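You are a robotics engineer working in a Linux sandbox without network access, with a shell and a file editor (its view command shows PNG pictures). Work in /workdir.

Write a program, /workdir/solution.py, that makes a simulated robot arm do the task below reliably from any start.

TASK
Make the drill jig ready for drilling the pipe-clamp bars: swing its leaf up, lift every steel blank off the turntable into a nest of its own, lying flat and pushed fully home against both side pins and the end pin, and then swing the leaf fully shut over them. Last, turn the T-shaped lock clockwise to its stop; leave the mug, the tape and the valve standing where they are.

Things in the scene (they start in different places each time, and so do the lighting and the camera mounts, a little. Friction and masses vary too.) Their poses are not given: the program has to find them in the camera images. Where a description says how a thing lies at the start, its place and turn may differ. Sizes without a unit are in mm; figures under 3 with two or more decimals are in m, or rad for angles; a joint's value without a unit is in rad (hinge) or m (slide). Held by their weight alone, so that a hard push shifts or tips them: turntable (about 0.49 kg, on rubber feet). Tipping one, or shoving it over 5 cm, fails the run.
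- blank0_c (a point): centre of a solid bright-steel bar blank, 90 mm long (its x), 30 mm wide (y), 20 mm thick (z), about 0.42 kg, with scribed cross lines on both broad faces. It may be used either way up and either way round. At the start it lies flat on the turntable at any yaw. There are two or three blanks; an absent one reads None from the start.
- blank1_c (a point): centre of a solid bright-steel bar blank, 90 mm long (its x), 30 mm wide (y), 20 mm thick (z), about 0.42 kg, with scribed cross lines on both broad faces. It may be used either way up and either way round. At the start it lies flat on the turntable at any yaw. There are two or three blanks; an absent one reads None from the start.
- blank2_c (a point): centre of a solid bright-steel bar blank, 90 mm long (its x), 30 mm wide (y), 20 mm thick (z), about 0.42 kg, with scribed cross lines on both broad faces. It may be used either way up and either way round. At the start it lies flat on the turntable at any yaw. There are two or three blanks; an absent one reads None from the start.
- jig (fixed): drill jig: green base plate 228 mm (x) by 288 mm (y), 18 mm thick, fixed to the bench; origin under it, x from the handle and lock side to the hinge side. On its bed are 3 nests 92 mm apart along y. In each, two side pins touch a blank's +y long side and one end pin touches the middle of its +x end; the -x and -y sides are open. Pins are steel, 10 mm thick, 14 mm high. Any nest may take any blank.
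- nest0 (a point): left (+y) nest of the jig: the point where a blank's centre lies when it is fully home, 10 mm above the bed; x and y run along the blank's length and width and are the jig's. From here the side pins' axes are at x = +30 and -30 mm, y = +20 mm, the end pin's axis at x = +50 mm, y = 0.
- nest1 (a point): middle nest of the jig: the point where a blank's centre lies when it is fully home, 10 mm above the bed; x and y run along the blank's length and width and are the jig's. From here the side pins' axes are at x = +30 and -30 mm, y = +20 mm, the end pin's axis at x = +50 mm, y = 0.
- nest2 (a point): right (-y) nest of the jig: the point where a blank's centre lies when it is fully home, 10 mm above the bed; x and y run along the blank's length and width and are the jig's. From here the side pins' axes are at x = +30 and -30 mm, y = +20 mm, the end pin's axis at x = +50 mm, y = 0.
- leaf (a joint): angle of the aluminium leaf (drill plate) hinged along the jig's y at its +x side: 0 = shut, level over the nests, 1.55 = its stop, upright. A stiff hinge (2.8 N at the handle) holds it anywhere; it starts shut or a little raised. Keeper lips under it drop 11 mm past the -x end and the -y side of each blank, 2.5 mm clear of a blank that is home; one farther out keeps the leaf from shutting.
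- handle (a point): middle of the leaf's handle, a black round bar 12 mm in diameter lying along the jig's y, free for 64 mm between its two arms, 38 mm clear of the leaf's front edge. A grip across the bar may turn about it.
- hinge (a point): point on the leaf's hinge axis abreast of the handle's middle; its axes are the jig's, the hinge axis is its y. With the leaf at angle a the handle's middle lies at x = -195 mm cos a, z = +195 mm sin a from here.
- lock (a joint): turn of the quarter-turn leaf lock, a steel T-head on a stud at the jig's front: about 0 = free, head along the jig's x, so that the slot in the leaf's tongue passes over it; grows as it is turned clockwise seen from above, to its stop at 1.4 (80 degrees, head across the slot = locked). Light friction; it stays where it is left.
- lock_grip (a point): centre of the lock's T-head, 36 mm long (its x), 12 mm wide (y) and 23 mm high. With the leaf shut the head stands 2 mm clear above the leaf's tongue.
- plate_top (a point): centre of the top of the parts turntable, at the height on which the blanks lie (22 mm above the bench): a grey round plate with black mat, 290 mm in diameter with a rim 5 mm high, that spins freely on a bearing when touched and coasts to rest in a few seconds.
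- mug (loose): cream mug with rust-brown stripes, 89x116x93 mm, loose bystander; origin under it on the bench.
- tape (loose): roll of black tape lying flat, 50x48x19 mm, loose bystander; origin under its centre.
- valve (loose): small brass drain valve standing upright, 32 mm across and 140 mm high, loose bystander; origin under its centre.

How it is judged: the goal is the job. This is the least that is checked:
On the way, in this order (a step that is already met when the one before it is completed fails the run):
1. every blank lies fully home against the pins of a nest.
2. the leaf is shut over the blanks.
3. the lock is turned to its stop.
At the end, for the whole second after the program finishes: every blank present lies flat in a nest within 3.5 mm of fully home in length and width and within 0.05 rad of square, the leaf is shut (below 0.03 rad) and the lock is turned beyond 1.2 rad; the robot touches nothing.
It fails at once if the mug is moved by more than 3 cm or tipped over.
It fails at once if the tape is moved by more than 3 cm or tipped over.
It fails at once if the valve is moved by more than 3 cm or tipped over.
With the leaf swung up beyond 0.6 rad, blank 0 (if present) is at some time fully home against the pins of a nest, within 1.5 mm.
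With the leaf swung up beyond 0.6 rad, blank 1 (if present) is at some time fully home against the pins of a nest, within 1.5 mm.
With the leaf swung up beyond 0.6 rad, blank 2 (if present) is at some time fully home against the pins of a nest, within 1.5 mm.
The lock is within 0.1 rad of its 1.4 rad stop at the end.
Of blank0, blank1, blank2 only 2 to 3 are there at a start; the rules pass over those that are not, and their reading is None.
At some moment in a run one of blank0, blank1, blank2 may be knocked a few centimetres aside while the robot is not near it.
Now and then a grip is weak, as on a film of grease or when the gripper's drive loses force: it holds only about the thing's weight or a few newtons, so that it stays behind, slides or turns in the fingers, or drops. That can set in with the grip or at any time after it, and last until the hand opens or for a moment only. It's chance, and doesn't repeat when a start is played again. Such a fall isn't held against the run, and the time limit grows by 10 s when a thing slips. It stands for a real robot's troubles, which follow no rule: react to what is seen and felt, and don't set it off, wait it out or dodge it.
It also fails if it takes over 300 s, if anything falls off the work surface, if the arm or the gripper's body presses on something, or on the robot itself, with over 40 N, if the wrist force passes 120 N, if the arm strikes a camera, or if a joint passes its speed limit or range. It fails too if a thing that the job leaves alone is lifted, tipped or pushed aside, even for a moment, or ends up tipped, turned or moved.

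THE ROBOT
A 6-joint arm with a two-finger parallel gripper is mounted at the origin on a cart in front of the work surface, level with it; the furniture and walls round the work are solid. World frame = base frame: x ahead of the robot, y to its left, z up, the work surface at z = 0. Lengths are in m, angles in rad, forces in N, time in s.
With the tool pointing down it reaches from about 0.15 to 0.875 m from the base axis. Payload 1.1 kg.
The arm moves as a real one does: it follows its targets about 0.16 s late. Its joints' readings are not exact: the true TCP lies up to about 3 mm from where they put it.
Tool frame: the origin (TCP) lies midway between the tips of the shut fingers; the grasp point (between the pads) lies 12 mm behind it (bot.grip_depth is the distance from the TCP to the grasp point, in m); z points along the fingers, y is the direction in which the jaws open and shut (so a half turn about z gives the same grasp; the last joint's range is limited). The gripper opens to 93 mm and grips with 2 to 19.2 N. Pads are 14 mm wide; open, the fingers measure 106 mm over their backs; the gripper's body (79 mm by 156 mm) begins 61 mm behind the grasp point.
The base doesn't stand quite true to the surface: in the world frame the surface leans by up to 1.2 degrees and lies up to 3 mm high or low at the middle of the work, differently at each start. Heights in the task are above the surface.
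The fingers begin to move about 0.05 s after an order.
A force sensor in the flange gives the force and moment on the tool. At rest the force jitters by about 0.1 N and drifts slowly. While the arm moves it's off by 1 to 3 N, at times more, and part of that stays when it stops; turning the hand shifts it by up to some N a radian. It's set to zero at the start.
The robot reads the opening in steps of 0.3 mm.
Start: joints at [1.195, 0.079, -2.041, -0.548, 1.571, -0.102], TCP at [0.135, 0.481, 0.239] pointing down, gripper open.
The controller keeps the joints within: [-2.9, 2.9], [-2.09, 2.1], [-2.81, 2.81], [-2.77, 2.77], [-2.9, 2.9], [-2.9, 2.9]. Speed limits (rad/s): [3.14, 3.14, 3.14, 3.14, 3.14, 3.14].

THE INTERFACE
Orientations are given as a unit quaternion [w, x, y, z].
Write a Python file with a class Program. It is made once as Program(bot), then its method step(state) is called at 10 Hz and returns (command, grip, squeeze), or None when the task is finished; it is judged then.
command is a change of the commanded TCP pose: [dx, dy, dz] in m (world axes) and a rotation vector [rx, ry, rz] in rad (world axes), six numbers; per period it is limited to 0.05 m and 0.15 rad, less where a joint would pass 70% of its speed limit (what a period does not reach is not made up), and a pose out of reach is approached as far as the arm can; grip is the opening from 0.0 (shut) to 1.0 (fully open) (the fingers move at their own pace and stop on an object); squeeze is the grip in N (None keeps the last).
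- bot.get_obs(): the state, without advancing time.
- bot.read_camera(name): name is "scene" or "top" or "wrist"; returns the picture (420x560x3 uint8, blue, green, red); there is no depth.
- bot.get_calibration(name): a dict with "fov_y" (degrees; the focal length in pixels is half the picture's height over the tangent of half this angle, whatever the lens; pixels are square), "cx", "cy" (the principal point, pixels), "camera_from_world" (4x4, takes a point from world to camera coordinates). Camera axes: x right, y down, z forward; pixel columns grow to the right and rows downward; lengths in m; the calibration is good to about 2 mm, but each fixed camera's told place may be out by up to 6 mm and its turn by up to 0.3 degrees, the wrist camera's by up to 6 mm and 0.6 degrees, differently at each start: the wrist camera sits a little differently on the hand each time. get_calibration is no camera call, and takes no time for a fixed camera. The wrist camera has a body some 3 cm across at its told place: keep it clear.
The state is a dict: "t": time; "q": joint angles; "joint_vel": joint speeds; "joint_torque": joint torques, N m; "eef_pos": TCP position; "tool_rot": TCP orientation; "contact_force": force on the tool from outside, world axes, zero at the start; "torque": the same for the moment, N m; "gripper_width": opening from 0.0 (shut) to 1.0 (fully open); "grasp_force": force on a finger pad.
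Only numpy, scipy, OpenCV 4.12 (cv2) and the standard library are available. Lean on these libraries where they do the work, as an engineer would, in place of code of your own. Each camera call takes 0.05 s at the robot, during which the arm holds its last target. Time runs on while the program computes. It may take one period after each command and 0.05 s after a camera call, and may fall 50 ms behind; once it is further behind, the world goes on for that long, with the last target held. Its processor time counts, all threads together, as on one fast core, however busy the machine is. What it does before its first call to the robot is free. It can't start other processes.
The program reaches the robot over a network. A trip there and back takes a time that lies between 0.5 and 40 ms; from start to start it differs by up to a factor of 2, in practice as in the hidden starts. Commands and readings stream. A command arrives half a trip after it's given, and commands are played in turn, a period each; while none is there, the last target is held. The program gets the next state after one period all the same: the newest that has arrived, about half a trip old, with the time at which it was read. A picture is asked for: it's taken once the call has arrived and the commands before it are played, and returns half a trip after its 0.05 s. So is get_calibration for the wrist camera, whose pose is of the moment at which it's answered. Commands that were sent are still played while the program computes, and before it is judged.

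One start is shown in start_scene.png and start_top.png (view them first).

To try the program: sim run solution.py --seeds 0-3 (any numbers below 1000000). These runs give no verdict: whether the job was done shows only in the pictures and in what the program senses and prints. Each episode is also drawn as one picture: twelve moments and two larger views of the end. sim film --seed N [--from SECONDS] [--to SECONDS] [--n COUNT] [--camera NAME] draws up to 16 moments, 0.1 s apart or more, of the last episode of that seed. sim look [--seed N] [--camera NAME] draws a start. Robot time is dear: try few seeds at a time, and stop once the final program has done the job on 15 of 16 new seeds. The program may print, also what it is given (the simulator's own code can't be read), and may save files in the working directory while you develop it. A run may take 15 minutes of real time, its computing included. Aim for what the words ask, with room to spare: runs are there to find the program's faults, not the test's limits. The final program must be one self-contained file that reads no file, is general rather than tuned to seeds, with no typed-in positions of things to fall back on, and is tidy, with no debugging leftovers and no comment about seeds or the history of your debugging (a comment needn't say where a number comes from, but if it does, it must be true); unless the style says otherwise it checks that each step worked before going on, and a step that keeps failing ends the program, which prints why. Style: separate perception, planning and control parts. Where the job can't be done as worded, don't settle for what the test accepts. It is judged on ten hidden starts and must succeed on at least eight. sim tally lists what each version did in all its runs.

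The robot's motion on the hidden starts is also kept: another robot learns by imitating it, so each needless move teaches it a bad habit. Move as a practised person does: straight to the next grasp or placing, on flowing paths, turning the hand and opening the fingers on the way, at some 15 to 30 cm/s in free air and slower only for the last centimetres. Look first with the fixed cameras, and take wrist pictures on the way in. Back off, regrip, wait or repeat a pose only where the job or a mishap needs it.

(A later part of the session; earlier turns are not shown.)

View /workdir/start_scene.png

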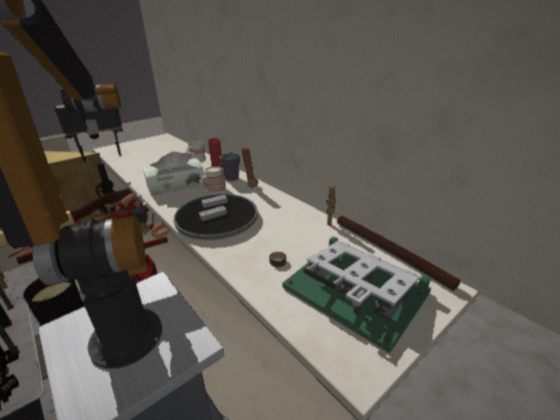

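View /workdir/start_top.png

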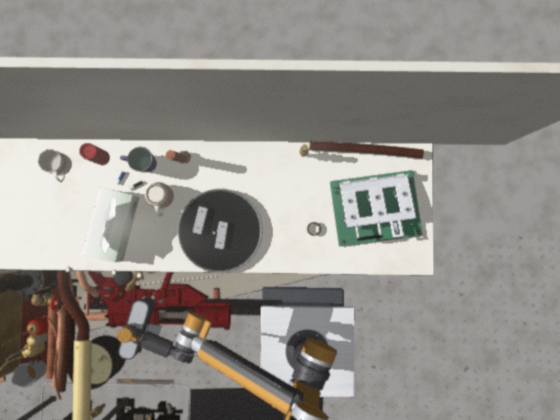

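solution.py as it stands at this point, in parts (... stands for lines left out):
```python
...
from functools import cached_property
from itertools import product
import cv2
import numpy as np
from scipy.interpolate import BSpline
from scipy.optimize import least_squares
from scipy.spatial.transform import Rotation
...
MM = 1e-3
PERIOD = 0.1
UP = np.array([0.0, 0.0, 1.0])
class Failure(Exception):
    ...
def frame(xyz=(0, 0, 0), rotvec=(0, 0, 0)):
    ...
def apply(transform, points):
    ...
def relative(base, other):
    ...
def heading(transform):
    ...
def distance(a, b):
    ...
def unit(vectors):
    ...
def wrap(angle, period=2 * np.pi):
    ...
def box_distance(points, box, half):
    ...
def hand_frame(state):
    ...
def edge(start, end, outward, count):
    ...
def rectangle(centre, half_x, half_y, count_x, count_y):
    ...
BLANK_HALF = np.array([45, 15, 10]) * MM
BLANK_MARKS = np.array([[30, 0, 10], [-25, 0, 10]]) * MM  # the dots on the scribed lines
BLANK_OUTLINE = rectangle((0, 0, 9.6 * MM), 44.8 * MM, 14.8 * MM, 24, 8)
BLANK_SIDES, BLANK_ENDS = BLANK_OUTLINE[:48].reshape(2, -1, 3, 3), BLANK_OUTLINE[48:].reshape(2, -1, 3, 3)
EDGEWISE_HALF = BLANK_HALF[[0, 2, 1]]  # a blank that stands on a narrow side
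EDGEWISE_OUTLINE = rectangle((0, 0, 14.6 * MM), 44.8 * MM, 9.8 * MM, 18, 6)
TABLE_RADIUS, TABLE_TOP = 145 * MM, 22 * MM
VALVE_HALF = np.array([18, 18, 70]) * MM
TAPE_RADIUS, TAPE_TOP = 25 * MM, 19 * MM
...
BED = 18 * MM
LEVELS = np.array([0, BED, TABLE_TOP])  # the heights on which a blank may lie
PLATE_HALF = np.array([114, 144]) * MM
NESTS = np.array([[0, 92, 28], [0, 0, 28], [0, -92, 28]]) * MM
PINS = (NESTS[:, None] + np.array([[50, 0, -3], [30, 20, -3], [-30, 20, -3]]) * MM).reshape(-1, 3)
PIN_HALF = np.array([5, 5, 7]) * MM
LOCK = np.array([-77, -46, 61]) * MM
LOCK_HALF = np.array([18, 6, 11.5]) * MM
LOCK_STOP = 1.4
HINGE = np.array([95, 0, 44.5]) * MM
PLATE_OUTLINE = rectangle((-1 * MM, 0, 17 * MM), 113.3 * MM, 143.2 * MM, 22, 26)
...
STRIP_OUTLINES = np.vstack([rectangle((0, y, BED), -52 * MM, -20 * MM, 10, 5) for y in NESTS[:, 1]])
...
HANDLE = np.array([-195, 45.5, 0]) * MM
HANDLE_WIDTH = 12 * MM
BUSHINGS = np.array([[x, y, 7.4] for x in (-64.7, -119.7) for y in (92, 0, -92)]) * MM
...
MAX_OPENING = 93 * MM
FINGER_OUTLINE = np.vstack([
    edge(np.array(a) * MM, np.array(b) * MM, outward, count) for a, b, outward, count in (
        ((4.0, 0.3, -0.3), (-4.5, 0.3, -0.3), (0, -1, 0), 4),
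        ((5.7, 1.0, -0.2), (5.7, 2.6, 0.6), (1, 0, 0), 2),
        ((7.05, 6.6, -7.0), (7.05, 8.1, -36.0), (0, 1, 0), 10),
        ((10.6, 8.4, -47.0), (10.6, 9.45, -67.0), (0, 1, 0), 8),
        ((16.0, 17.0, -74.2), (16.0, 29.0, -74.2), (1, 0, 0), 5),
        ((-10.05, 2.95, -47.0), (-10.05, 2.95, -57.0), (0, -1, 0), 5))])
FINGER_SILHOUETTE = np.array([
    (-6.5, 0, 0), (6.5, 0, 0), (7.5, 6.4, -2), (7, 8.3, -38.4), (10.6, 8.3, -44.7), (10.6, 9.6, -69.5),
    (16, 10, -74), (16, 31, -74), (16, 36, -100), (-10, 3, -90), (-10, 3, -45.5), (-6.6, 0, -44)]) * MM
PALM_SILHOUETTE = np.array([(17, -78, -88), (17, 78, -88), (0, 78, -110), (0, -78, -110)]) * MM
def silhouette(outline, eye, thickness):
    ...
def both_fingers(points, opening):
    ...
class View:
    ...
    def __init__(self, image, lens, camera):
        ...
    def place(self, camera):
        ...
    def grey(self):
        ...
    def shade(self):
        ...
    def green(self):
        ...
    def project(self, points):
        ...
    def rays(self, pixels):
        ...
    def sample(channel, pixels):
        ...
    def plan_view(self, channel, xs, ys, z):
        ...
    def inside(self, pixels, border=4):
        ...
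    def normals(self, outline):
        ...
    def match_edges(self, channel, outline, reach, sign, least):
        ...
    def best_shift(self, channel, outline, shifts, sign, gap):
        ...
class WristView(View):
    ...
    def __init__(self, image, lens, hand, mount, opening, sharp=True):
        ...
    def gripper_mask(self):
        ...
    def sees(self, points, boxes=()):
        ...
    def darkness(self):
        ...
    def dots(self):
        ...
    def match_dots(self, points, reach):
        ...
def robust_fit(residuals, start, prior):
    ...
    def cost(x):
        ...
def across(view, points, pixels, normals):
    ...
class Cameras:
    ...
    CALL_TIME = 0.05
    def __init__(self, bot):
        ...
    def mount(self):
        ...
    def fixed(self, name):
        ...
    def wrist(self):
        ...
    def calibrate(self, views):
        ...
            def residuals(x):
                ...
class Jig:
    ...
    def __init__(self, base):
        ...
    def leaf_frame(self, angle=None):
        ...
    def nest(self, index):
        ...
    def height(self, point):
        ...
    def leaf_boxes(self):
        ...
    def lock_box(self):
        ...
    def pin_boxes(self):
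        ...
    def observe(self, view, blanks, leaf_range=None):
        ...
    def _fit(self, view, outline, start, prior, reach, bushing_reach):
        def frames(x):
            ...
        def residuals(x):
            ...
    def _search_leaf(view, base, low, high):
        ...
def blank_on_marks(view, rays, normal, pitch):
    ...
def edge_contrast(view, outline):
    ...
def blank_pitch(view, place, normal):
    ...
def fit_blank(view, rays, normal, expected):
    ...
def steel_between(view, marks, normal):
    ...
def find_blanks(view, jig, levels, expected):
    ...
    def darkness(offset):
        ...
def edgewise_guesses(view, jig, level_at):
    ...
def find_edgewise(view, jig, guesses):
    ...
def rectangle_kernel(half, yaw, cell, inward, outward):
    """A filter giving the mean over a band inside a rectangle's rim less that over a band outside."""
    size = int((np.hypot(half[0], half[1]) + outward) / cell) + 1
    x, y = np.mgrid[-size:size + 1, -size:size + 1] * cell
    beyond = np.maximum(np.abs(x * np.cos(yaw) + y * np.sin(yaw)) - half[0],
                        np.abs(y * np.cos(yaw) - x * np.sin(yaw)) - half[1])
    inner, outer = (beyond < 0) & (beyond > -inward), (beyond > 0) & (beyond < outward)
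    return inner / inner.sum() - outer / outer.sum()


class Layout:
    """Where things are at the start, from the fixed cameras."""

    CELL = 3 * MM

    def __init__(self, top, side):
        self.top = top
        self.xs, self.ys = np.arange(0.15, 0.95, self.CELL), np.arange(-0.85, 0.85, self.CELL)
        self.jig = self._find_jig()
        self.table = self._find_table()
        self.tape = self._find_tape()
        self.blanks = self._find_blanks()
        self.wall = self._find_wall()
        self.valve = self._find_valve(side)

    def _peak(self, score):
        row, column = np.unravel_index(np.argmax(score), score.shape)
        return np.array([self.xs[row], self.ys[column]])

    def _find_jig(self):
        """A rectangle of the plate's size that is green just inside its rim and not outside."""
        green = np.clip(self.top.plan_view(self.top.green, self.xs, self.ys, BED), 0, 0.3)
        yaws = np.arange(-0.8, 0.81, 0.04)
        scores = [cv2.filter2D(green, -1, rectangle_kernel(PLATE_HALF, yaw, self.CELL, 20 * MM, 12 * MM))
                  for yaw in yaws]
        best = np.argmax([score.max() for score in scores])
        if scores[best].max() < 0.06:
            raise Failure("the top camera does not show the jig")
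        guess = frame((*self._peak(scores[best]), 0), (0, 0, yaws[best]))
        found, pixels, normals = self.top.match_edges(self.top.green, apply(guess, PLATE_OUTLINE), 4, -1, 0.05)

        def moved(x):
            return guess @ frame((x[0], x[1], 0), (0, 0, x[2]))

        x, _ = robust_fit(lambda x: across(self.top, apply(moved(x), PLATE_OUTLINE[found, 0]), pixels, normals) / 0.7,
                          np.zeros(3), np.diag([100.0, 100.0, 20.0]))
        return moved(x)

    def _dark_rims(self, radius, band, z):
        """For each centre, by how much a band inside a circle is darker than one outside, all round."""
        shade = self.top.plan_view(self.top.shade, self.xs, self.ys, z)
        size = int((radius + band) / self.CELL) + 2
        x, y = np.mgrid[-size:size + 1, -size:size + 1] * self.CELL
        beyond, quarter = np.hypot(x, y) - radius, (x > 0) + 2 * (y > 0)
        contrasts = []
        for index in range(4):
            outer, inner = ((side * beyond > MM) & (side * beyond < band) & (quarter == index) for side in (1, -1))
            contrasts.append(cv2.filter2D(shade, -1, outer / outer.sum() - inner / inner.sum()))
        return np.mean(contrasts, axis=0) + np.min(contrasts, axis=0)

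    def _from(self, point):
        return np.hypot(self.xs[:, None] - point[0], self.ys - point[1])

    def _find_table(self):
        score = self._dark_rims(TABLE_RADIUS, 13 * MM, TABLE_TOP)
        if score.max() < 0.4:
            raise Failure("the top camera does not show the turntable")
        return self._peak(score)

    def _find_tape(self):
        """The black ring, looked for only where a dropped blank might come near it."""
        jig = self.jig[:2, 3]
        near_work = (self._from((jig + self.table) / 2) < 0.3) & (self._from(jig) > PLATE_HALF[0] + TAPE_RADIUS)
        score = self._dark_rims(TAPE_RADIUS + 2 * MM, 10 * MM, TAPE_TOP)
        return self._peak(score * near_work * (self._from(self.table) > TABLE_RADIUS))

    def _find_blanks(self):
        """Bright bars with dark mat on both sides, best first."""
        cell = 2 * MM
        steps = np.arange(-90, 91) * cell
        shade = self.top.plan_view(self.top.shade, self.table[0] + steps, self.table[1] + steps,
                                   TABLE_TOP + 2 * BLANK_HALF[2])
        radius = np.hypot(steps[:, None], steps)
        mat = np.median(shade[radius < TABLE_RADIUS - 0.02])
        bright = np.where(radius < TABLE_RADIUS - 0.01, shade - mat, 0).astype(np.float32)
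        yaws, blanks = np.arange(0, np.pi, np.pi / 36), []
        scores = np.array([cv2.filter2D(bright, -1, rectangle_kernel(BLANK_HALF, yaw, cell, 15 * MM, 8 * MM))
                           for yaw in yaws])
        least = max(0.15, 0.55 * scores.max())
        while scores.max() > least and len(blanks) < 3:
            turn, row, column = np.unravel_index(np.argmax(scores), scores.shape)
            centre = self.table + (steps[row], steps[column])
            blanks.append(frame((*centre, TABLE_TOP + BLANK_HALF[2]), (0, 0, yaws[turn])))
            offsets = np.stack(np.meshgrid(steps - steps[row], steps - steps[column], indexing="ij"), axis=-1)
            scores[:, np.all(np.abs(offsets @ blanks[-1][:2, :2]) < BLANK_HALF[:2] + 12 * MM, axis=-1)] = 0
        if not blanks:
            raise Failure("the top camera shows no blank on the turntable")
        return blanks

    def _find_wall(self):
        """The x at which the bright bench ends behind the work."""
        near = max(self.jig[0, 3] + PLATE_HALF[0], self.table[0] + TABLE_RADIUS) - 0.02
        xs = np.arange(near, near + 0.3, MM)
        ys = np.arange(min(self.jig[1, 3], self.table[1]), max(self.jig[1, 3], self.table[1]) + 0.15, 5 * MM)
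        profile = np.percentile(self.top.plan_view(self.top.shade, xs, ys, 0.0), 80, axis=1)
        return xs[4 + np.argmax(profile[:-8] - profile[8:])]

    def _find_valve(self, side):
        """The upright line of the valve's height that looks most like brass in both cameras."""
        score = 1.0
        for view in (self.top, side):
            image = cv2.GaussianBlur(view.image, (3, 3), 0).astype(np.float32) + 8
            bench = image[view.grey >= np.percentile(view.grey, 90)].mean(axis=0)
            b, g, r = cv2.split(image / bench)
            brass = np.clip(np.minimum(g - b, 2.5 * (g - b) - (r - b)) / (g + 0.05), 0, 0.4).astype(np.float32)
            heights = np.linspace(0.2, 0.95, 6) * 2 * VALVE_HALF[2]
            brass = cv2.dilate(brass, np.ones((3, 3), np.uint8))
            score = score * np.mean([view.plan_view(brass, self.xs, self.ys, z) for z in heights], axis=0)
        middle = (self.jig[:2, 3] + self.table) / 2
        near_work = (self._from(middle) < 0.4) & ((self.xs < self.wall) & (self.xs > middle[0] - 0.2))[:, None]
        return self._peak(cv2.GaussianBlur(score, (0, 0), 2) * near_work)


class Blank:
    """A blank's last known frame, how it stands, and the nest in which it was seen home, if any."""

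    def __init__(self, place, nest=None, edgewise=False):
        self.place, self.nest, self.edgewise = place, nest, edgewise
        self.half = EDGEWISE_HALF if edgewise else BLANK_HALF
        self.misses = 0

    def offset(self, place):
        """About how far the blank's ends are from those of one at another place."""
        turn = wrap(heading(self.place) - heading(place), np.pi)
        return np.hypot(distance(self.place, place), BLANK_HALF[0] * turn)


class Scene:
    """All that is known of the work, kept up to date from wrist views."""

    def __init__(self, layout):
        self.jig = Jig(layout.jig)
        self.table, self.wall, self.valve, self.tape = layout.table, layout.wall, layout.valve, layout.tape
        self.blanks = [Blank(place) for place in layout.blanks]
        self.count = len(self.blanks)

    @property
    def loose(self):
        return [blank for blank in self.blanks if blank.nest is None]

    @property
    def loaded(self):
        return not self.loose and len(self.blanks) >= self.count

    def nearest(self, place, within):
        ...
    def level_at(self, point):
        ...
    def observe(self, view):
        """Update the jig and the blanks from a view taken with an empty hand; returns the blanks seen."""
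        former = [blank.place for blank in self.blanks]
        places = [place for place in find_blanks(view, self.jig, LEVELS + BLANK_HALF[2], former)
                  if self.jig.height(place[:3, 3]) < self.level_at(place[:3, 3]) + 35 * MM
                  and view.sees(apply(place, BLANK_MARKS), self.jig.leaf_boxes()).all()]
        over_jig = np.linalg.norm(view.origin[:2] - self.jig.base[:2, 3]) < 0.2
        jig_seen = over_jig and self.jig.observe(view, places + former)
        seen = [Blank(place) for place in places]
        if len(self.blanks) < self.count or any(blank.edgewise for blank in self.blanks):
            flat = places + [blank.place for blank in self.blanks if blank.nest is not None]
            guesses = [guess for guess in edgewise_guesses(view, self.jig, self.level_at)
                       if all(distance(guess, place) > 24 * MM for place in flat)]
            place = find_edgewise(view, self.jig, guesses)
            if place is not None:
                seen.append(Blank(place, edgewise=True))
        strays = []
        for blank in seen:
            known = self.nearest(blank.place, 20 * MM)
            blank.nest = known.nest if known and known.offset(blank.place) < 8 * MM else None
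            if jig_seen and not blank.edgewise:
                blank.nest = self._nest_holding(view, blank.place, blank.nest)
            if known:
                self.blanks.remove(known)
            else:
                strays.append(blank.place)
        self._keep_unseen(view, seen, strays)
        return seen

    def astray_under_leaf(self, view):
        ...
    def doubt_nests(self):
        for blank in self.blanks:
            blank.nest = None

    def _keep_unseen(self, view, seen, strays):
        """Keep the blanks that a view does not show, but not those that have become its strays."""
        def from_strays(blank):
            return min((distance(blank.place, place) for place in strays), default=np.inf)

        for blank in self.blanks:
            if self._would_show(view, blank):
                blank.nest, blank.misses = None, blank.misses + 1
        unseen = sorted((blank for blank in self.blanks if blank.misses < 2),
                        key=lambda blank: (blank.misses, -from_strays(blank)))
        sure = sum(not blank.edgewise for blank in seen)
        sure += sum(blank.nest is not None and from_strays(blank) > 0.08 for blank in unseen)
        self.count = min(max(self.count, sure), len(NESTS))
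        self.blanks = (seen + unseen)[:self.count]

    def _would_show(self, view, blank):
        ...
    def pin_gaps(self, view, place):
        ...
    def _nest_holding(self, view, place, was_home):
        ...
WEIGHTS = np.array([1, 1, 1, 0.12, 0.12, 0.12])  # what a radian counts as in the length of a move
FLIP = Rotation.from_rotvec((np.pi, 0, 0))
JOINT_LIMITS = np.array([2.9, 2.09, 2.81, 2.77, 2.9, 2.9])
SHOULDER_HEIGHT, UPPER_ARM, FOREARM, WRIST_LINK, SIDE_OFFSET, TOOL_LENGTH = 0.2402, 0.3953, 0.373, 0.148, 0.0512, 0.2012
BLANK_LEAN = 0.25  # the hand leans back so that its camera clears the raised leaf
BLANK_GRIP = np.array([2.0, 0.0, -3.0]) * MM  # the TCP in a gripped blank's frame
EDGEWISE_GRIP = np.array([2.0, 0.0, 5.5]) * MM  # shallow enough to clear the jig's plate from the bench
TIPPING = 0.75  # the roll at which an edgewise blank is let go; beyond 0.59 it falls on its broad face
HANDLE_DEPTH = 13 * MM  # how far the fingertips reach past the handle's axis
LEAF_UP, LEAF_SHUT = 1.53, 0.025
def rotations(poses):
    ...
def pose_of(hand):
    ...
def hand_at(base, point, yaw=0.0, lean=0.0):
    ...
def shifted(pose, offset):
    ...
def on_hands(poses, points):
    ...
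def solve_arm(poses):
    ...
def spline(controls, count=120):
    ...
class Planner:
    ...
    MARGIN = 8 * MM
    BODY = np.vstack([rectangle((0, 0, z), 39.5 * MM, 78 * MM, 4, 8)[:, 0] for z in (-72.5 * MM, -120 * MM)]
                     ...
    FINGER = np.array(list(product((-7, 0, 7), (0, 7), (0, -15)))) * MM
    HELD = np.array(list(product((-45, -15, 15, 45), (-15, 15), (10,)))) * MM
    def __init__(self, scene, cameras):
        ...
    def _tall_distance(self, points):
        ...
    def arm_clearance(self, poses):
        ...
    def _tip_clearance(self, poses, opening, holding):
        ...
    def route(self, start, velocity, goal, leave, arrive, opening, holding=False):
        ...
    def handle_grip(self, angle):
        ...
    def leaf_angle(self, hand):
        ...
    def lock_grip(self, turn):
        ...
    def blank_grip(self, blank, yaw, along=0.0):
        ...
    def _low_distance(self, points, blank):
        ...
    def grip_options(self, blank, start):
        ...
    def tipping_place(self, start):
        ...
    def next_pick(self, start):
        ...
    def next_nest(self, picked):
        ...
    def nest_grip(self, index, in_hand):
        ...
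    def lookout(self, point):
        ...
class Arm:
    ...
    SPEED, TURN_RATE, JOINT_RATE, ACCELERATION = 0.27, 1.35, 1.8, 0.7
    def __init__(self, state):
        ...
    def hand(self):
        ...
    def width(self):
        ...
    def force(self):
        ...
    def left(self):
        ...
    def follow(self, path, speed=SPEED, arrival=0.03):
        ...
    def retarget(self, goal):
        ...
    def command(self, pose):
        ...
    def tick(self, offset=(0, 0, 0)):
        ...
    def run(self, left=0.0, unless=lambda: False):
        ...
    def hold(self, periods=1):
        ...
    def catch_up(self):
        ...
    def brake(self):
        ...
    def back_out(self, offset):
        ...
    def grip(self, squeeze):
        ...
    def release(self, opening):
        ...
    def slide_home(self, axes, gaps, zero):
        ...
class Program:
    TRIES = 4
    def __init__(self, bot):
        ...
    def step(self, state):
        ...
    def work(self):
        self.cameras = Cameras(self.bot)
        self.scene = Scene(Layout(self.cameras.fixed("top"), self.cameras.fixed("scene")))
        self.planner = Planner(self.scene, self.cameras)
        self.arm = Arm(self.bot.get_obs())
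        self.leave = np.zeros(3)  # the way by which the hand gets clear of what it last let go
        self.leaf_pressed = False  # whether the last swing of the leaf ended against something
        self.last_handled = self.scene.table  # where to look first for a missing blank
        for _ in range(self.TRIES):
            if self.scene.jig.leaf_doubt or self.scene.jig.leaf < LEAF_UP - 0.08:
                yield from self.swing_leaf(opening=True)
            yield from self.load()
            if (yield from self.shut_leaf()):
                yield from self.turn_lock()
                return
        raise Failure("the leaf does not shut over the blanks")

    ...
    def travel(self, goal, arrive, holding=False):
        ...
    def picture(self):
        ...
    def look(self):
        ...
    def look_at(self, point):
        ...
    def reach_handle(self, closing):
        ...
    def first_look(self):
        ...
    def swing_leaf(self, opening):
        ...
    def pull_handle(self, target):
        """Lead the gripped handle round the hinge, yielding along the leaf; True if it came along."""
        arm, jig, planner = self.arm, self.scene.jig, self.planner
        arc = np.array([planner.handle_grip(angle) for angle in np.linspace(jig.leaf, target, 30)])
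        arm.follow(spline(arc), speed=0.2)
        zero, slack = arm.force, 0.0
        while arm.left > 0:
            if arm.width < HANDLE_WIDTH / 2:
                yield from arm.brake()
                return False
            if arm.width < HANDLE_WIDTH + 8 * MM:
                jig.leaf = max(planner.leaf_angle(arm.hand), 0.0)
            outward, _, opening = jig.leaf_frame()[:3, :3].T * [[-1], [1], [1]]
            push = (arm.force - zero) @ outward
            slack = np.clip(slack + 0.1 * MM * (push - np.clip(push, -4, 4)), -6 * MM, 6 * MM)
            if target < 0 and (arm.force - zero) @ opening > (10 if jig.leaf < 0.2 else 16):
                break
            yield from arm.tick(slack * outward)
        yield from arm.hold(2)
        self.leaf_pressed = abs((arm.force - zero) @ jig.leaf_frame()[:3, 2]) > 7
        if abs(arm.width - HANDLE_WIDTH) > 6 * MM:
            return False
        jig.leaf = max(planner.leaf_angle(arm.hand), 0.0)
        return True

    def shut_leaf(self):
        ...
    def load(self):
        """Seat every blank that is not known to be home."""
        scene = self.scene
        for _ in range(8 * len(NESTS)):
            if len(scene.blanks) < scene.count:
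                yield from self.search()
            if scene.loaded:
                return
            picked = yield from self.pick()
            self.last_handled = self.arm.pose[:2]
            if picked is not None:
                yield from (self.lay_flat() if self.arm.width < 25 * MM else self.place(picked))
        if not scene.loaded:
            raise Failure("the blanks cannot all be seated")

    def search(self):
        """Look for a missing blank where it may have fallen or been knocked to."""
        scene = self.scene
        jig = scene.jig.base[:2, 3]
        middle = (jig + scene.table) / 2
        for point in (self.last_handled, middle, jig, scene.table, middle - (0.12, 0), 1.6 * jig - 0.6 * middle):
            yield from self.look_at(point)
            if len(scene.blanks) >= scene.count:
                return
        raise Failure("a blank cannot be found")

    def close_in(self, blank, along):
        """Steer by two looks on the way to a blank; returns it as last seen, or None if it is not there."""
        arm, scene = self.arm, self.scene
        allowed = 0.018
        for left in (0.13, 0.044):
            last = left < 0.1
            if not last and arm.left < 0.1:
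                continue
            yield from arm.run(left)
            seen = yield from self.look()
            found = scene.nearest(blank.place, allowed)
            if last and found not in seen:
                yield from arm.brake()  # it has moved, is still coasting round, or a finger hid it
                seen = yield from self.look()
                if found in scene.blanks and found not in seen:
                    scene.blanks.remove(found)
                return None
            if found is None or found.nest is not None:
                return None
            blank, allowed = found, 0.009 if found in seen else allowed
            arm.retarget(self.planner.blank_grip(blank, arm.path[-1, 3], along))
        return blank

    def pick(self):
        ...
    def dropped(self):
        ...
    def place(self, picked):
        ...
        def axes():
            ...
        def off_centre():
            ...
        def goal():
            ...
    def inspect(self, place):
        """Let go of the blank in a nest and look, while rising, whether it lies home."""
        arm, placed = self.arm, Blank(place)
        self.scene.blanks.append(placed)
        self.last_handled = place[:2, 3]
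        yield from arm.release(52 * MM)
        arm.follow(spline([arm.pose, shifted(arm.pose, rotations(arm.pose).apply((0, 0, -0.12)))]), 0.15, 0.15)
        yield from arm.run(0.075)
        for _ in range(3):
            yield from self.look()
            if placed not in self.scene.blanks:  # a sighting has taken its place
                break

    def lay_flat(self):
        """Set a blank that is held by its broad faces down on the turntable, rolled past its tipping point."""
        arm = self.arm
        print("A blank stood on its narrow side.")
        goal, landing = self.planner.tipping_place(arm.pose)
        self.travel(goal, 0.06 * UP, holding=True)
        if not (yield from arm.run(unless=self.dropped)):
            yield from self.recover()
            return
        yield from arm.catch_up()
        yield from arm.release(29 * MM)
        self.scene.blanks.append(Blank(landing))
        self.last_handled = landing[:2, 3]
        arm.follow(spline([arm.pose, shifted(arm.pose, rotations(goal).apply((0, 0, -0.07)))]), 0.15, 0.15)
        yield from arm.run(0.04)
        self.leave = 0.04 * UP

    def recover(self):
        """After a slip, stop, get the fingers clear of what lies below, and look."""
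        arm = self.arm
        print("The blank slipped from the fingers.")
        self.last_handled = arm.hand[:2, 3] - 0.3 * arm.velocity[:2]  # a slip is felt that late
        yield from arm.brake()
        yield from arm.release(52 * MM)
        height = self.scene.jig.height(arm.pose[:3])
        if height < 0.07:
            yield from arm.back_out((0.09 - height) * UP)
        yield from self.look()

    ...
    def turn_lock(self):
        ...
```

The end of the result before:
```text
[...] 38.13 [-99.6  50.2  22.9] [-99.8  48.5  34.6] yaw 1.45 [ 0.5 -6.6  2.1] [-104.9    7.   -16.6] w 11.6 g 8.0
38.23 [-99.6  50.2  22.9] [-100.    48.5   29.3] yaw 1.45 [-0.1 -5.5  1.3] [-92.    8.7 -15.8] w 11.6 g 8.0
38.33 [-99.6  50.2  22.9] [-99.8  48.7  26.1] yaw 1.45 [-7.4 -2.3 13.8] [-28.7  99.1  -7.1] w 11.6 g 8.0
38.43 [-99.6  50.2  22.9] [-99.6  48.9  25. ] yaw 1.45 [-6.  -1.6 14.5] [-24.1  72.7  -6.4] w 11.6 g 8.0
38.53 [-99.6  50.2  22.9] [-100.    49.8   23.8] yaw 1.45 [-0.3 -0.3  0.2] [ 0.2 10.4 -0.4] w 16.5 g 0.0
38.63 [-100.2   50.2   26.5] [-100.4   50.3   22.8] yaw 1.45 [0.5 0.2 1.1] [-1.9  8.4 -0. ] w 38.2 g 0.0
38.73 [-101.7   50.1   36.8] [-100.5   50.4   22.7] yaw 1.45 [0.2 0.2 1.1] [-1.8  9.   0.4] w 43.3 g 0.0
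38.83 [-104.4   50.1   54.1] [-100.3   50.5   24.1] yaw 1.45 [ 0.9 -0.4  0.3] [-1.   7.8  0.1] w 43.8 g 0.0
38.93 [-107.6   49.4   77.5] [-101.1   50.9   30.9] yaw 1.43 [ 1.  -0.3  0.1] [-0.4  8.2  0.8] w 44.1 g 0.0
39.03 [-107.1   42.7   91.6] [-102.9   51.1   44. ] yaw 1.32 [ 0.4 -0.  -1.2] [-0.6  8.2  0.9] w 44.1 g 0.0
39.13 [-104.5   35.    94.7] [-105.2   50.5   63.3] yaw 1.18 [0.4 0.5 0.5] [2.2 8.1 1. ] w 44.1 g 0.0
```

```bash
cd /workdir && cat > e8.py <<'E'
exec(open('ed.py').read())
rep('''        self.count = len(self.blanks)
''','''        self.count = len(self.blanks)
        self.lost_at = np.r_[self.table, 0]  # where a blank was last known to be before it went missing
''')
rep('''    @property
    def loaded(self):
        return not self.loose and len(self.blanks) >= self.count
''','''    @property
    def missing(self):
        return len(self.blanks) < self.count

    @property
    def loaded(self):
        return not self.loose and not self.missing

    def lose(self, blank):
        self.blanks.remove(blank)
        self.lost_at = blank.place[:3, 3]
''')
rep("if len(self.blanks) < self.count or any(","if self.missing or any(")
rep('''        for blank in self.blanks:
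            if self._would_show(view, blank):
                blank.nest, blank.misses = None, blank.misses + 1
        unseen = sorted((blank for blank in self.blanks if blank.misses < 2),
                        key=lambda blank: (blank.misses, -from_strays(blank)))
''','''        for blank in list(self.blanks):
            if self._would_show(view, blank):
                blank.nest, blank.misses = None, blank.misses + 1
                if blank.misses == 2:
                    self.lose(blank)
        unseen = sorted(self.blanks, key=lambda blank: (blank.misses, -from_strays(blank)))
''')
rep("        self.last_handled = self.scene.table  # where to look first for a missing blank\n","")
rep('''            if len(scene.blanks) < scene.count:
                yield from self.search()
''','''            # One that went missing on the turntable is likely to show while another is fetched from there.
            if scene.missing and not (scene.loose and scene.level_at(scene.lost_at) == TABLE_TOP):
                yield from self.search()
''')
rep("            self.last_handled = self.arm.pose[:2]\n","")
rep("        self.last_handled = place[:2, 3]\n","")
rep("        self.last_handled = landing[:2, 3]\n","")
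rep("self.last_handled = arm.hand[:2, 3] - 0.3 * arm.velocity[:2]","self.scene.lost_at = arm.hand[:3, 3] - 0.3 * arm.velocity[:3]")
rep('''        for point in (self.last_handled, middle,''','''        first = scene.table if scene.level_at(scene.lost_at) == TABLE_TOP else scene.lost_at
        for point in (first, middle,''')
rep("            if len(scene.blanks) >= scene.count:\n                return\n","            if not scene.missing:\n                return\n")
rep("                    scene.blanks.remove(found)","                    scene.lose(found)")
rep('''        zero, slack = arm.force, 0.0
        while arm.left > 0:''','''        zero, slack, resisted = arm.force, 0.0, 0
        while arm.left > 0 and resisted < 2:''')
rep('''            if target < 0 and (arm.force - zero) @ opening > (10 if jig.leaf < 0.2 else 16):
                break
''','''            resisted = resisted + 1 if target < 0 and (arm.force - zero) @ opening > 12 else 0
''')
save()
E
python3 e8.py; grep -n last_handled solution.py; awk 'length>120{print FILENAME": "FNR}' solution.py; python3 -m pyflakes solution.py; sed -n '/^class Scene/,/^# PLANNING/p;/^# TASK/,$p' solution.py
```

```text
class Scene:
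    """All that is known of the work, kept up to date from wrist views."""

    def __init__(self, layout):
        self.jig = Jig(layout.jig)
        self.table, self.wall, self.valve, self.tape = layout.table, layout.wall, layout.valve, layout.tape
        self.blanks = [Blank(place) for place in layout.blanks]
        self.count = len(self.blanks)
        self.lost_at = np.r_[self.table, 0]  # where a blank was last known to be before it went missing

    @property
    def loose(self):
        return [blank for blank in self.blanks if blank.nest is None]

    @property
    def missing(self):
        return len(self.blanks) < self.count

    @property
    def loaded(self):
        return not self.loose and not self.missing

    def lose(self, blank):
        self.blanks.remove(blank)
        self.lost_at = blank.place[:3, 3]

    def nearest(self, place, within):
        near = [blank for blank in self.blanks if blank.offset(place) < within]
        return min(near, key=lambda blank: blank.offset(place), default=None)

    def level_at(self, point):
        if np.all(np.abs((point - self.jig.base[:3, 3]) @ self.jig.base[:3, :2]) < PLATE_HALF):
            return BED
        return TABLE_TOP if np.linalg.norm(point[:2] - self.table) < TABLE_RADIUS else 0.0

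    def observe(self, view):
        """Update the jig and the blanks from a view taken with an empty hand; returns the blanks seen."""
        former = [blank.place for blank in self.blanks]
        places = [place for place in find_blanks(view, self.jig, LEVELS + BLANK_HALF[2], former)
                  if self.jig.height(place[:3, 3]) < self.level_at(place[:3, 3]) + 35 * MM
                  and view.sees(apply(place, BLANK_MARKS), self.jig.leaf_boxes()).all()]
        over_jig = np.linalg.norm(view.origin[:2] - self.jig.base[:2, 3]) < 0.2
        jig_seen = over_jig and self.jig.observe(view, places + former)
        seen = [Blank(place) for place in places]
        if self.missing or any(blank.edgewise for blank in self.blanks):
            flat = places + [blank.place for blank in self.blanks if blank.nest is not None]
            guesses = [guess for guess in edgewise_guesses(view, self.jig, self.level_at)
                       if all(distance(guess, place) > 24 * MM for place in flat)]
            place = find_edgewise(view, self.jig, guesses)
            if place is not None:
                seen.append(Blank(place, edgewise=True))
        strays = []
        for blank in seen:
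            known = self.nearest(blank.place, 20 * MM)
            blank.nest = known.nest if known and known.offset(blank.place) < 8 * MM else None
            if jig_seen and not blank.edgewise:
                blank.nest = self._nest_holding(view, blank.place, blank.nest)
            if known:
                self.blanks.remove(known)
            else:
                strays.append(blank.place)
        self._keep_unseen(view, seen, strays)
        return seen

    def astray_under_leaf(self, view):
        """Whether a blank shows beside the shut leaf or through its windows, where none should be."""
        level = BED + BLANK_HALF[2]
        return any(self.jig.height(place[:3, 3]) < level + 6 * MM and self.nearest(place, 10 * MM) is None
                   for place in find_blanks(view, self.jig, [BLANK_HALF[2], level], []))

    def doubt_nests(self):
        for blank in self.blanks:
            blank.nest = None

    def _keep_unseen(self, view, seen, strays):
        """Keep the blanks that a view does not show, but not those that have become its strays."""
        def from_strays(blank):
            return min((distance(blank.place, place) for place in strays), default=np.inf)

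        for blank in list(self.blanks):
            if self._would_show(view, blank):
                blank.nest, blank.misses = None, blank.misses + 1
                if blank.misses == 2:
                    self.lose(blank)
        unseen = sorted(self.blanks, key=lambda blank: (blank.misses, -from_strays(blank)))
        sure = sum(not blank.edgewise for blank in seen)
        sure += sum(blank.nest is not None and from_strays(blank) > 0.08 for blank in unseen)
        self.count = min(max(self.count, sure), len(NESTS))
        self.blanks = (seen + unseen)[:self.count]

    def _would_show(self, view, blank):
        """Whether a blank that is missing from a view must have gone from where it was."""
        marks = apply(blank.place, BLANK_MARKS)
        if blank.nest is not None and view.match_dots(marks, 4)[0].any():
            return False
        close = np.linalg.norm(marks - view.origin, axis=1).max() < 0.33
        around = (marks[:, None] + 10 * MM * np.array([(1, 0, 0), (-1, 0, 0), (0, 1, 0), (0, -1, 0)])).reshape(-1, 3)
        return close and view.sharp and view.sees(around, self.jig.leaf_boxes()).all()

    def pin_gaps(self, view, place):
        """The nearest nest, and the gaps between a blank lying on the bed and that nest's three pins."""
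        index = int(np.argmin([distance(self.jig.nest(k), place) for k in range(len(NESTS))]))
        local = relative(self.jig.nest(index), place)
        centre, eye = local[:3, 3], apply(np.linalg.inv(self.jig.nest(index)), view.origin)
        if abs(centre[2]) > 5 * MM or abs(local[2, 0]) > 0.1:
            return index, np.full(3, np.inf)
        sight = centre + BLANK_HALF[2] * UP - eye
        centre = centre - sight * centre[2] / sight[2]  # the bed gives the height better than the picture
        skew = 30 * MM * np.sin(wrap(heading(local), np.pi))
        return index, -np.array([centre[0], centre[1] + skew, centre[1] - skew])

    def _nest_holding(self, view, place, was_home):
        index, gaps = self.pin_gaps(view, place)
        low, high = -2.5 * MM, 1.0 * MM
        if was_home == index:  # only a knock can have moved it since
            low, high = -6 * MM, (2 * MM if np.linalg.norm(place[:3, 3] - view.origin) < 0.24 else 6 * MM)
        return index if np.all((gaps > low) & (gaps < high)) else None


# ======================================================================================
# PLANNING
# TASK
# ======================================================================================

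class Program:
    TRIES = 4

    def __init__(self, bot):
        self.bot = bot
        self.steps = self.work()
        self.arm = None

    def step(self, state):
        if self.arm:
            self.arm.state = state
        try:
            return next(self.steps, None)
        except Failure as failure:
            print(f"Stopped: {failure}.")
            return None

    def work(self):
        self.cameras = Cameras(self.bot)
        self.scene = Scene(Layout(self.cameras.fixed("top"), self.cameras.fixed("scene")))
        self.planner = Planner(self.scene, self.cameras)
        self.arm = Arm(self.bot.get_obs())
        self.leave = np.zeros(3)  # the way by which the hand gets clear of what it last let go
        self.leaf_pressed = False  # whether the last swing of the leaf ended against something
        for _ in range(self.TRIES):
            if self.scene.jig.leaf_doubt or self.scene.jig.leaf < LEAF_UP - 0.08:
                yield from self.swing_leaf(opening=True)
            yield from self.load()
            if (yield from self.shut_leaf()):
                yield from self.turn_lock()
                return
        raise Failure("the leaf does not shut over the blanks")

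    # ---- moving and looking

    def travel(self, goal, arrive, holding=False):
        arm = self.arm
        width = max(arm.opening, 2 * BLANK_HALF[1])
        arm.follow(self.planner.route(arm.pose, arm.velocity, goal, self.leave, arrive, width, holding))
        self.leave = np.zeros(3)

    def picture(self):
        """A wrist view on the move; a command goes out before the view is worked on."""
        view = self.cameras.wrist()
        yield from self.arm.tick()
        return view

    def look(self):
        view = yield from self.picture()
        return self.scene.observe(view)

    def look_at(self, point):
        self.arm.opening = MAX_OPENING
        self.travel(self.planner.lookout(point), 0.01 * UP)
        yield from self.arm.run()
        yield from self.look()

    # ---- the leaf

    def reach_handle(self, closing):
        """Bring the open fingers round the handle; False if a blank was seen astray before shutting."""
        arm, scene, jig = self.arm, self.scene, self.scene.jig
        goal = self.planner.handle_grip(jig.leaf)
        approach = rotations(goal).apply((0, 0, -0.065))
        self.travel(goal, approach)
        if not jig.seen_closely:
            yield from self.first_look()
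        arm.opening = 44 * MM
        nests_in_view = closing and jig.leaf > 1.2
        if nests_in_view and arm.left > 0.2:
            yield from arm.run(0.22)
            yield from self.look()
            if not scene.loaded:
                return False
        yield from arm.run(0.048)
        view = yield from self.picture()
        if len(self.cameras.finger_views) == 1:
            self.cameras.calibrate([view])
        if jig.leaf_doubt:
            jig.observe(view, [blank.place for blank in scene.blanks], jig.leaf + jig.leaf_doubt * np.array([-1, 1]))
        elif nests_in_view:
            scene.observe(view)
            if not scene.loaded:
                self.leave = approach / 2
                return False
        if not jig.seen_closely:
            raise Failure("the wrist camera does not show the jig")
        arm.retarget(self.planner.handle_grip(jig.leaf))
        yield from arm.run()
        yield from arm.catch_up()
        return True

    def first_look(self):
        """On the first approach, calibrate the wrist camera and find the jig and its leaf."""
        arm, views = self.arm, []
        for left in (min(arm.left - 0.1, 0.4), 0.14):
            yield from arm.run(left)
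            views.append((yield from self.picture()))
        self.cameras.calibrate(views)
        arm.opening = 44 * MM
        self.scene.jig.observe(views[-1], [], (0.0, 0.6))
        arm.retarget(self.planner.handle_grip(self.scene.jig.leaf))

    def swing_leaf(self, opening):
        """Take the leaf by its handle to one end of its swing; False if the blanks must be seen to first."""
        arm, jig = self.arm, self.scene.jig
        for _ in range(self.TRIES):
            if not (yield from self.reach_handle(closing=not opening)):
                return False
            held = abs((yield from arm.grip(8.0)) - HANDLE_WIDTH) < 4 * MM
            if held:
                held = yield from self.pull_handle(LEAF_UP if opening else -0.045)
            yield from arm.release(44 * MM)
            self.leave = rotations(arm.pose).apply((0, 0, -0.045 if opening else -0.07))
            jig.leaf_doubt = 0.0 if held else 0.25
            if held:
                return True
            print("The handle slipped from the fingers.")
        raise Failure("the handle cannot be held")

    def pull_handle(self, target):
        """Lead the gripped handle round the hinge, yielding along the leaf; True if it came along."""
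        arm, jig, planner = self.arm, self.scene.jig, self.planner
        arc = np.array([planner.handle_grip(angle) for angle in np.linspace(jig.leaf, target, 30)])
        arm.follow(spline(arc), speed=0.2)
        zero, slack, resisted = arm.force, 0.0, 0
        while arm.left > 0 and resisted < 2:
            if arm.width < HANDLE_WIDTH / 2:
                yield from arm.brake()
                return False
            if arm.width < HANDLE_WIDTH + 8 * MM:
                jig.leaf = max(planner.leaf_angle(arm.hand), 0.0)
            outward, _, opening = jig.leaf_frame()[:3, :3].T * [[-1], [1], [1]]
            push = (arm.force - zero) @ outward
            slack = np.clip(slack + 0.1 * MM * (push - np.clip(push, -4, 4)), -6 * MM, 6 * MM)
            resisted = resisted + 1 if target < 0 and (arm.force - zero) @ opening > 12 else 0
            yield from arm.tick(slack * outward)
        yield from arm.hold(2)
        self.leaf_pressed = abs((arm.force - zero) @ jig.leaf_frame()[:3, 2]) > 7
        if abs(arm.width - HANDLE_WIDTH) > 6 * MM:
            return False
        jig.leaf = max(planner.leaf_angle(arm.hand), 0.0)
        return True

    def shut_leaf(self):
        """Shut the leaf and head for the lock, checking on the way; False if the blanks must be seen to."""
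        arm, scene, jig = self.arm, self.scene, self.scene.jig
        for _ in range(2):
            if not (yield from self.swing_leaf(opening=False)):
                return False
            self.travel(self.planner.lock_grip(0.0), 0.05 * UP)
            yield from arm.run(0.045)
            arm.opening = 36 * MM
            view = yield from self.picture()
            jig.observe(view, [], (0.0, 0.3))
            astray = scene.astray_under_leaf(view)
            if jig.leaf < LEAF_SHUT and not astray:
                return True
            print("A blank has left its nest." if astray else f"The leaf is still {jig.leaf:.2f} rad open.")
            yield from arm.brake()
            self.leave = 0.03 * UP
            if astray or self.leaf_pressed:
                break
        scene.doubt_nests()
        return False

    # ---- the blanks

    def load(self):
        """Seat every blank that is not known to be home."""
        scene = self.scene
        for _ in range(8 * len(NESTS)):
            # One that went missing on the turntable is likely to show while another is fetched from there.
            if scene.missing and not (scene.loose and scene.level_at(scene.lost_at) == TABLE_TOP):
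                yield from self.search()
            if scene.loaded:
                return
            picked = yield from self.pick()
            if picked is not None:
                yield from (self.lay_flat() if self.arm.width < 25 * MM else self.place(picked))
        if not scene.loaded:
            raise Failure("the blanks cannot all be seated")

    def search(self):
        """Look for a missing blank where it may have fallen or been knocked to."""
        scene = self.scene
        jig = scene.jig.base[:2, 3]
        middle = (jig + scene.table) / 2
        first = scene.table if scene.level_at(scene.lost_at) == TABLE_TOP else scene.lost_at
        for point in (first, middle, jig, scene.table, middle - (0.12, 0), 1.6 * jig - 0.6 * middle):
            yield from self.look_at(point)
            if not scene.missing:
                return
        raise Failure("a blank cannot be found")

    def close_in(self, blank, along):
        """Steer by two looks on the way to a blank; returns it as last seen, or None if it is not there."""
        arm, scene = self.arm, self.scene
        allowed = 0.018
        for left in (0.13, 0.044):
            last = left < 0.1
            if not last and arm.left < 0.1:
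                continue
            yield from arm.run(left)
            seen = yield from self.look()
            found = scene.nearest(blank.place, allowed)
            if last and found not in seen:
                yield from arm.brake()  # it has moved, is still coasting round, or a finger hid it
                seen = yield from self.look()
                if found in scene.blanks and found not in seen:
                    scene.lose(found)
                return None
            if found is None or found.nest is not None:
                return None
            blank, allowed = found, 0.009 if found in seen else allowed
            arm.retarget(self.planner.blank_grip(blank, arm.path[-1, 3], along))
        return blank

    def pick(self):
        """Grip the next blank; returns its frame, or None if the plan has to be made anew."""
        arm, scene = self.arm, self.scene
        choice = self.planner.next_pick(arm.pose)
        if choice is None:
            yield from self.look_at(scene.loose[0].place[:2, 3])
            if scene.loose and self.planner.next_pick(arm.pose) is None:
                raise Failure("no blank can be gripped without a collision")
            return None
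        blank, goal, along, arm.opening = choice
        self.travel(goal, 0.085 * UP)
        blank = yield from self.close_in(blank, along)
        if blank is None:
            return None
        zero = arm.force
        if not (yield from arm.run(unless=lambda: (arm.force - zero)[2] > 8)):
            print("A finger landed on something.")
            yield from arm.back_out(0.07 * UP)
            return None
        yield from arm.catch_up()
        if np.abs((yield from arm.grip(19.2)) - 2 * BLANK_HALF[1:]).min() > 3 * MM:
            print("The fingers did not close squarely on the blank.")
            yield from arm.release(52 * MM)
            yield from arm.back_out(0.07 * UP)
            return None
        scene.blanks.remove(blank)
        self.leave = 0.068 * UP
        return blank.place

    def dropped(self):
        return self.arm.width < 17 * MM

    def place(self, picked):
        """Carry the gripped blank to a nest, push it home, let go and look how it lies."""
        arm, jig, planner = self.arm, self.scene.jig, self.planner
        index = planner.next_nest(picked)
        standoff = np.array([8.0 if distance(picked, jig.nest(index)) < 0.02 else 4.5, 3.5, 1.0]) * MM
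        in_hand = relative(arm.hand, picked)
        in_hand[1, 3] = 0.0

        def axes():
            return jig.base[:3, :3].T * [[1], [1], [-1]]

        def off_centre():
            """Whether a finger would meet a side pin, so that the blank must be set down short and gripped anew."""
            return abs(in_hand[0, 3] + BLANK_GRIP[0]) > 14 * MM

        def goal():
            return shifted(planner.nest_grip(index, in_hand), -(standoff + (0, 15 * MM * off_centre(), 0)) @ axes())

        self.travel(goal(), 0.075 * UP, holding=True)
        held = yield from arm.run(0.044, unless=self.dropped)
        if held:
            view = yield from self.picture()
            expected = view.hand @ in_hand
            for place in find_blanks(view, jig, [jig.height(expected[:3, 3])], [expected]):
                if distance(place, expected) < 0.03:
                    in_hand = relative(view.hand, place)
                    standoff[0] += np.clip(distance(place, expected) - 3.5 * MM, 0, 4 * MM)
            jig.observe(view, [view.hand @ in_hand] + [blank.place for blank in self.scene.blanks])
            arm.retarget(goal())
            held = yield from arm.run(0.015, unless=self.dropped)
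        if held:
            zero = arm.force
            yield from arm.run(unless=lambda: (arm.force - zero)[2] > 6)
            yield from (arm.catch_up() if off_centre() else arm.slide_home(axes(), standoff, zero))
        yield from (self.inspect(arm.hand @ in_hand) if held and not self.dropped() else self.recover())

    def inspect(self, place):
        """Let go of the blank in a nest and look, while rising, whether it lies home."""
        arm, placed = self.arm, Blank(place)
        self.scene.blanks.append(placed)
        yield from arm.release(52 * MM)
        arm.follow(spline([arm.pose, shifted(arm.pose, rotations(arm.pose).apply((0, 0, -0.12)))]), 0.15, 0.15)
        yield from arm.run(0.075)
        for _ in range(3):
            yield from self.look()
            if placed not in self.scene.blanks:  # a sighting has taken its place
                break

    def lay_flat(self):
        """Set a blank that is held by its broad faces down on the turntable, rolled past its tipping point."""
        arm = self.arm
        print("A blank stood on its narrow side.")
        goal, landing = self.planner.tipping_place(arm.pose)
        self.travel(goal, 0.06 * UP, holding=True)
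        if not (yield from arm.run(unless=self.dropped)):
            yield from self.recover()
            return
        yield from arm.catch_up()
        yield from arm.release(29 * MM)
        self.scene.blanks.append(Blank(landing))
        arm.follow(spline([arm.pose, shifted(arm.pose, rotations(goal).apply((0, 0, -0.07)))]), 0.15, 0.15)
        yield from arm.run(0.04)
        self.leave = 0.04 * UP

    def recover(self):
        """After a slip, stop, get the fingers clear of what lies below, and look."""
        arm = self.arm
        print("The blank slipped from the fingers.")
        self.scene.lost_at = arm.hand[:3, 3] - 0.3 * arm.velocity[:3]  # a slip is felt that late
        yield from arm.brake()
        yield from arm.release(52 * MM)
        height = self.scene.jig.height(arm.pose[:3])
        if height < 0.07:
            yield from arm.back_out((0.09 - height) * UP)
        yield from self.look()

    # ---- the lock

    def turn_lock(self):
        """Turn the T-head to its stop. It follows the hand as long as the jaws stay shut flat on it."""
        arm, planner = self.arm, self.planner
        turn = 0.0
        arm.retarget(planner.lock_grip(turn))
        for _ in range(self.TRIES):
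            yield from arm.run()
            yield from arm.catch_up()
            width = yield from arm.grip(15.0)
            if abs(width - 2 * LOCK_HALF[1]) < 2 * MM:
                arm.follow(spline([arm.pose, planner.lock_grip(LOCK_STOP + 0.05)]))
                followed = yield from arm.run(unless=lambda: abs(arm.width - width) > 2.5 * MM)
                yield from arm.hold(2)
                if followed and abs(arm.width - width) < 1.3 * MM:
                    yield from arm.release(36 * MM)
                    arm.follow(spline([arm.pose, shifted(arm.pose, 0.07 * UP)]), arrival=0.1)
                    yield from arm.run()
                    return
            print("The lock did not follow the fingers.")
            lag = np.clip((arm.width - 2 * LOCK_HALF[1]) / (14 * MM), 0, 1.2)
            turn = np.clip(heading(self.scene.jig.base) - arm.pose[3] - lag, 0, LOCK_STOP)
            yield from arm.release(50 * MM)
            arm.follow(spline([arm.pose, planner.lock_grip(turn)]))
        raise Failure("the lock cannot be turned")
```

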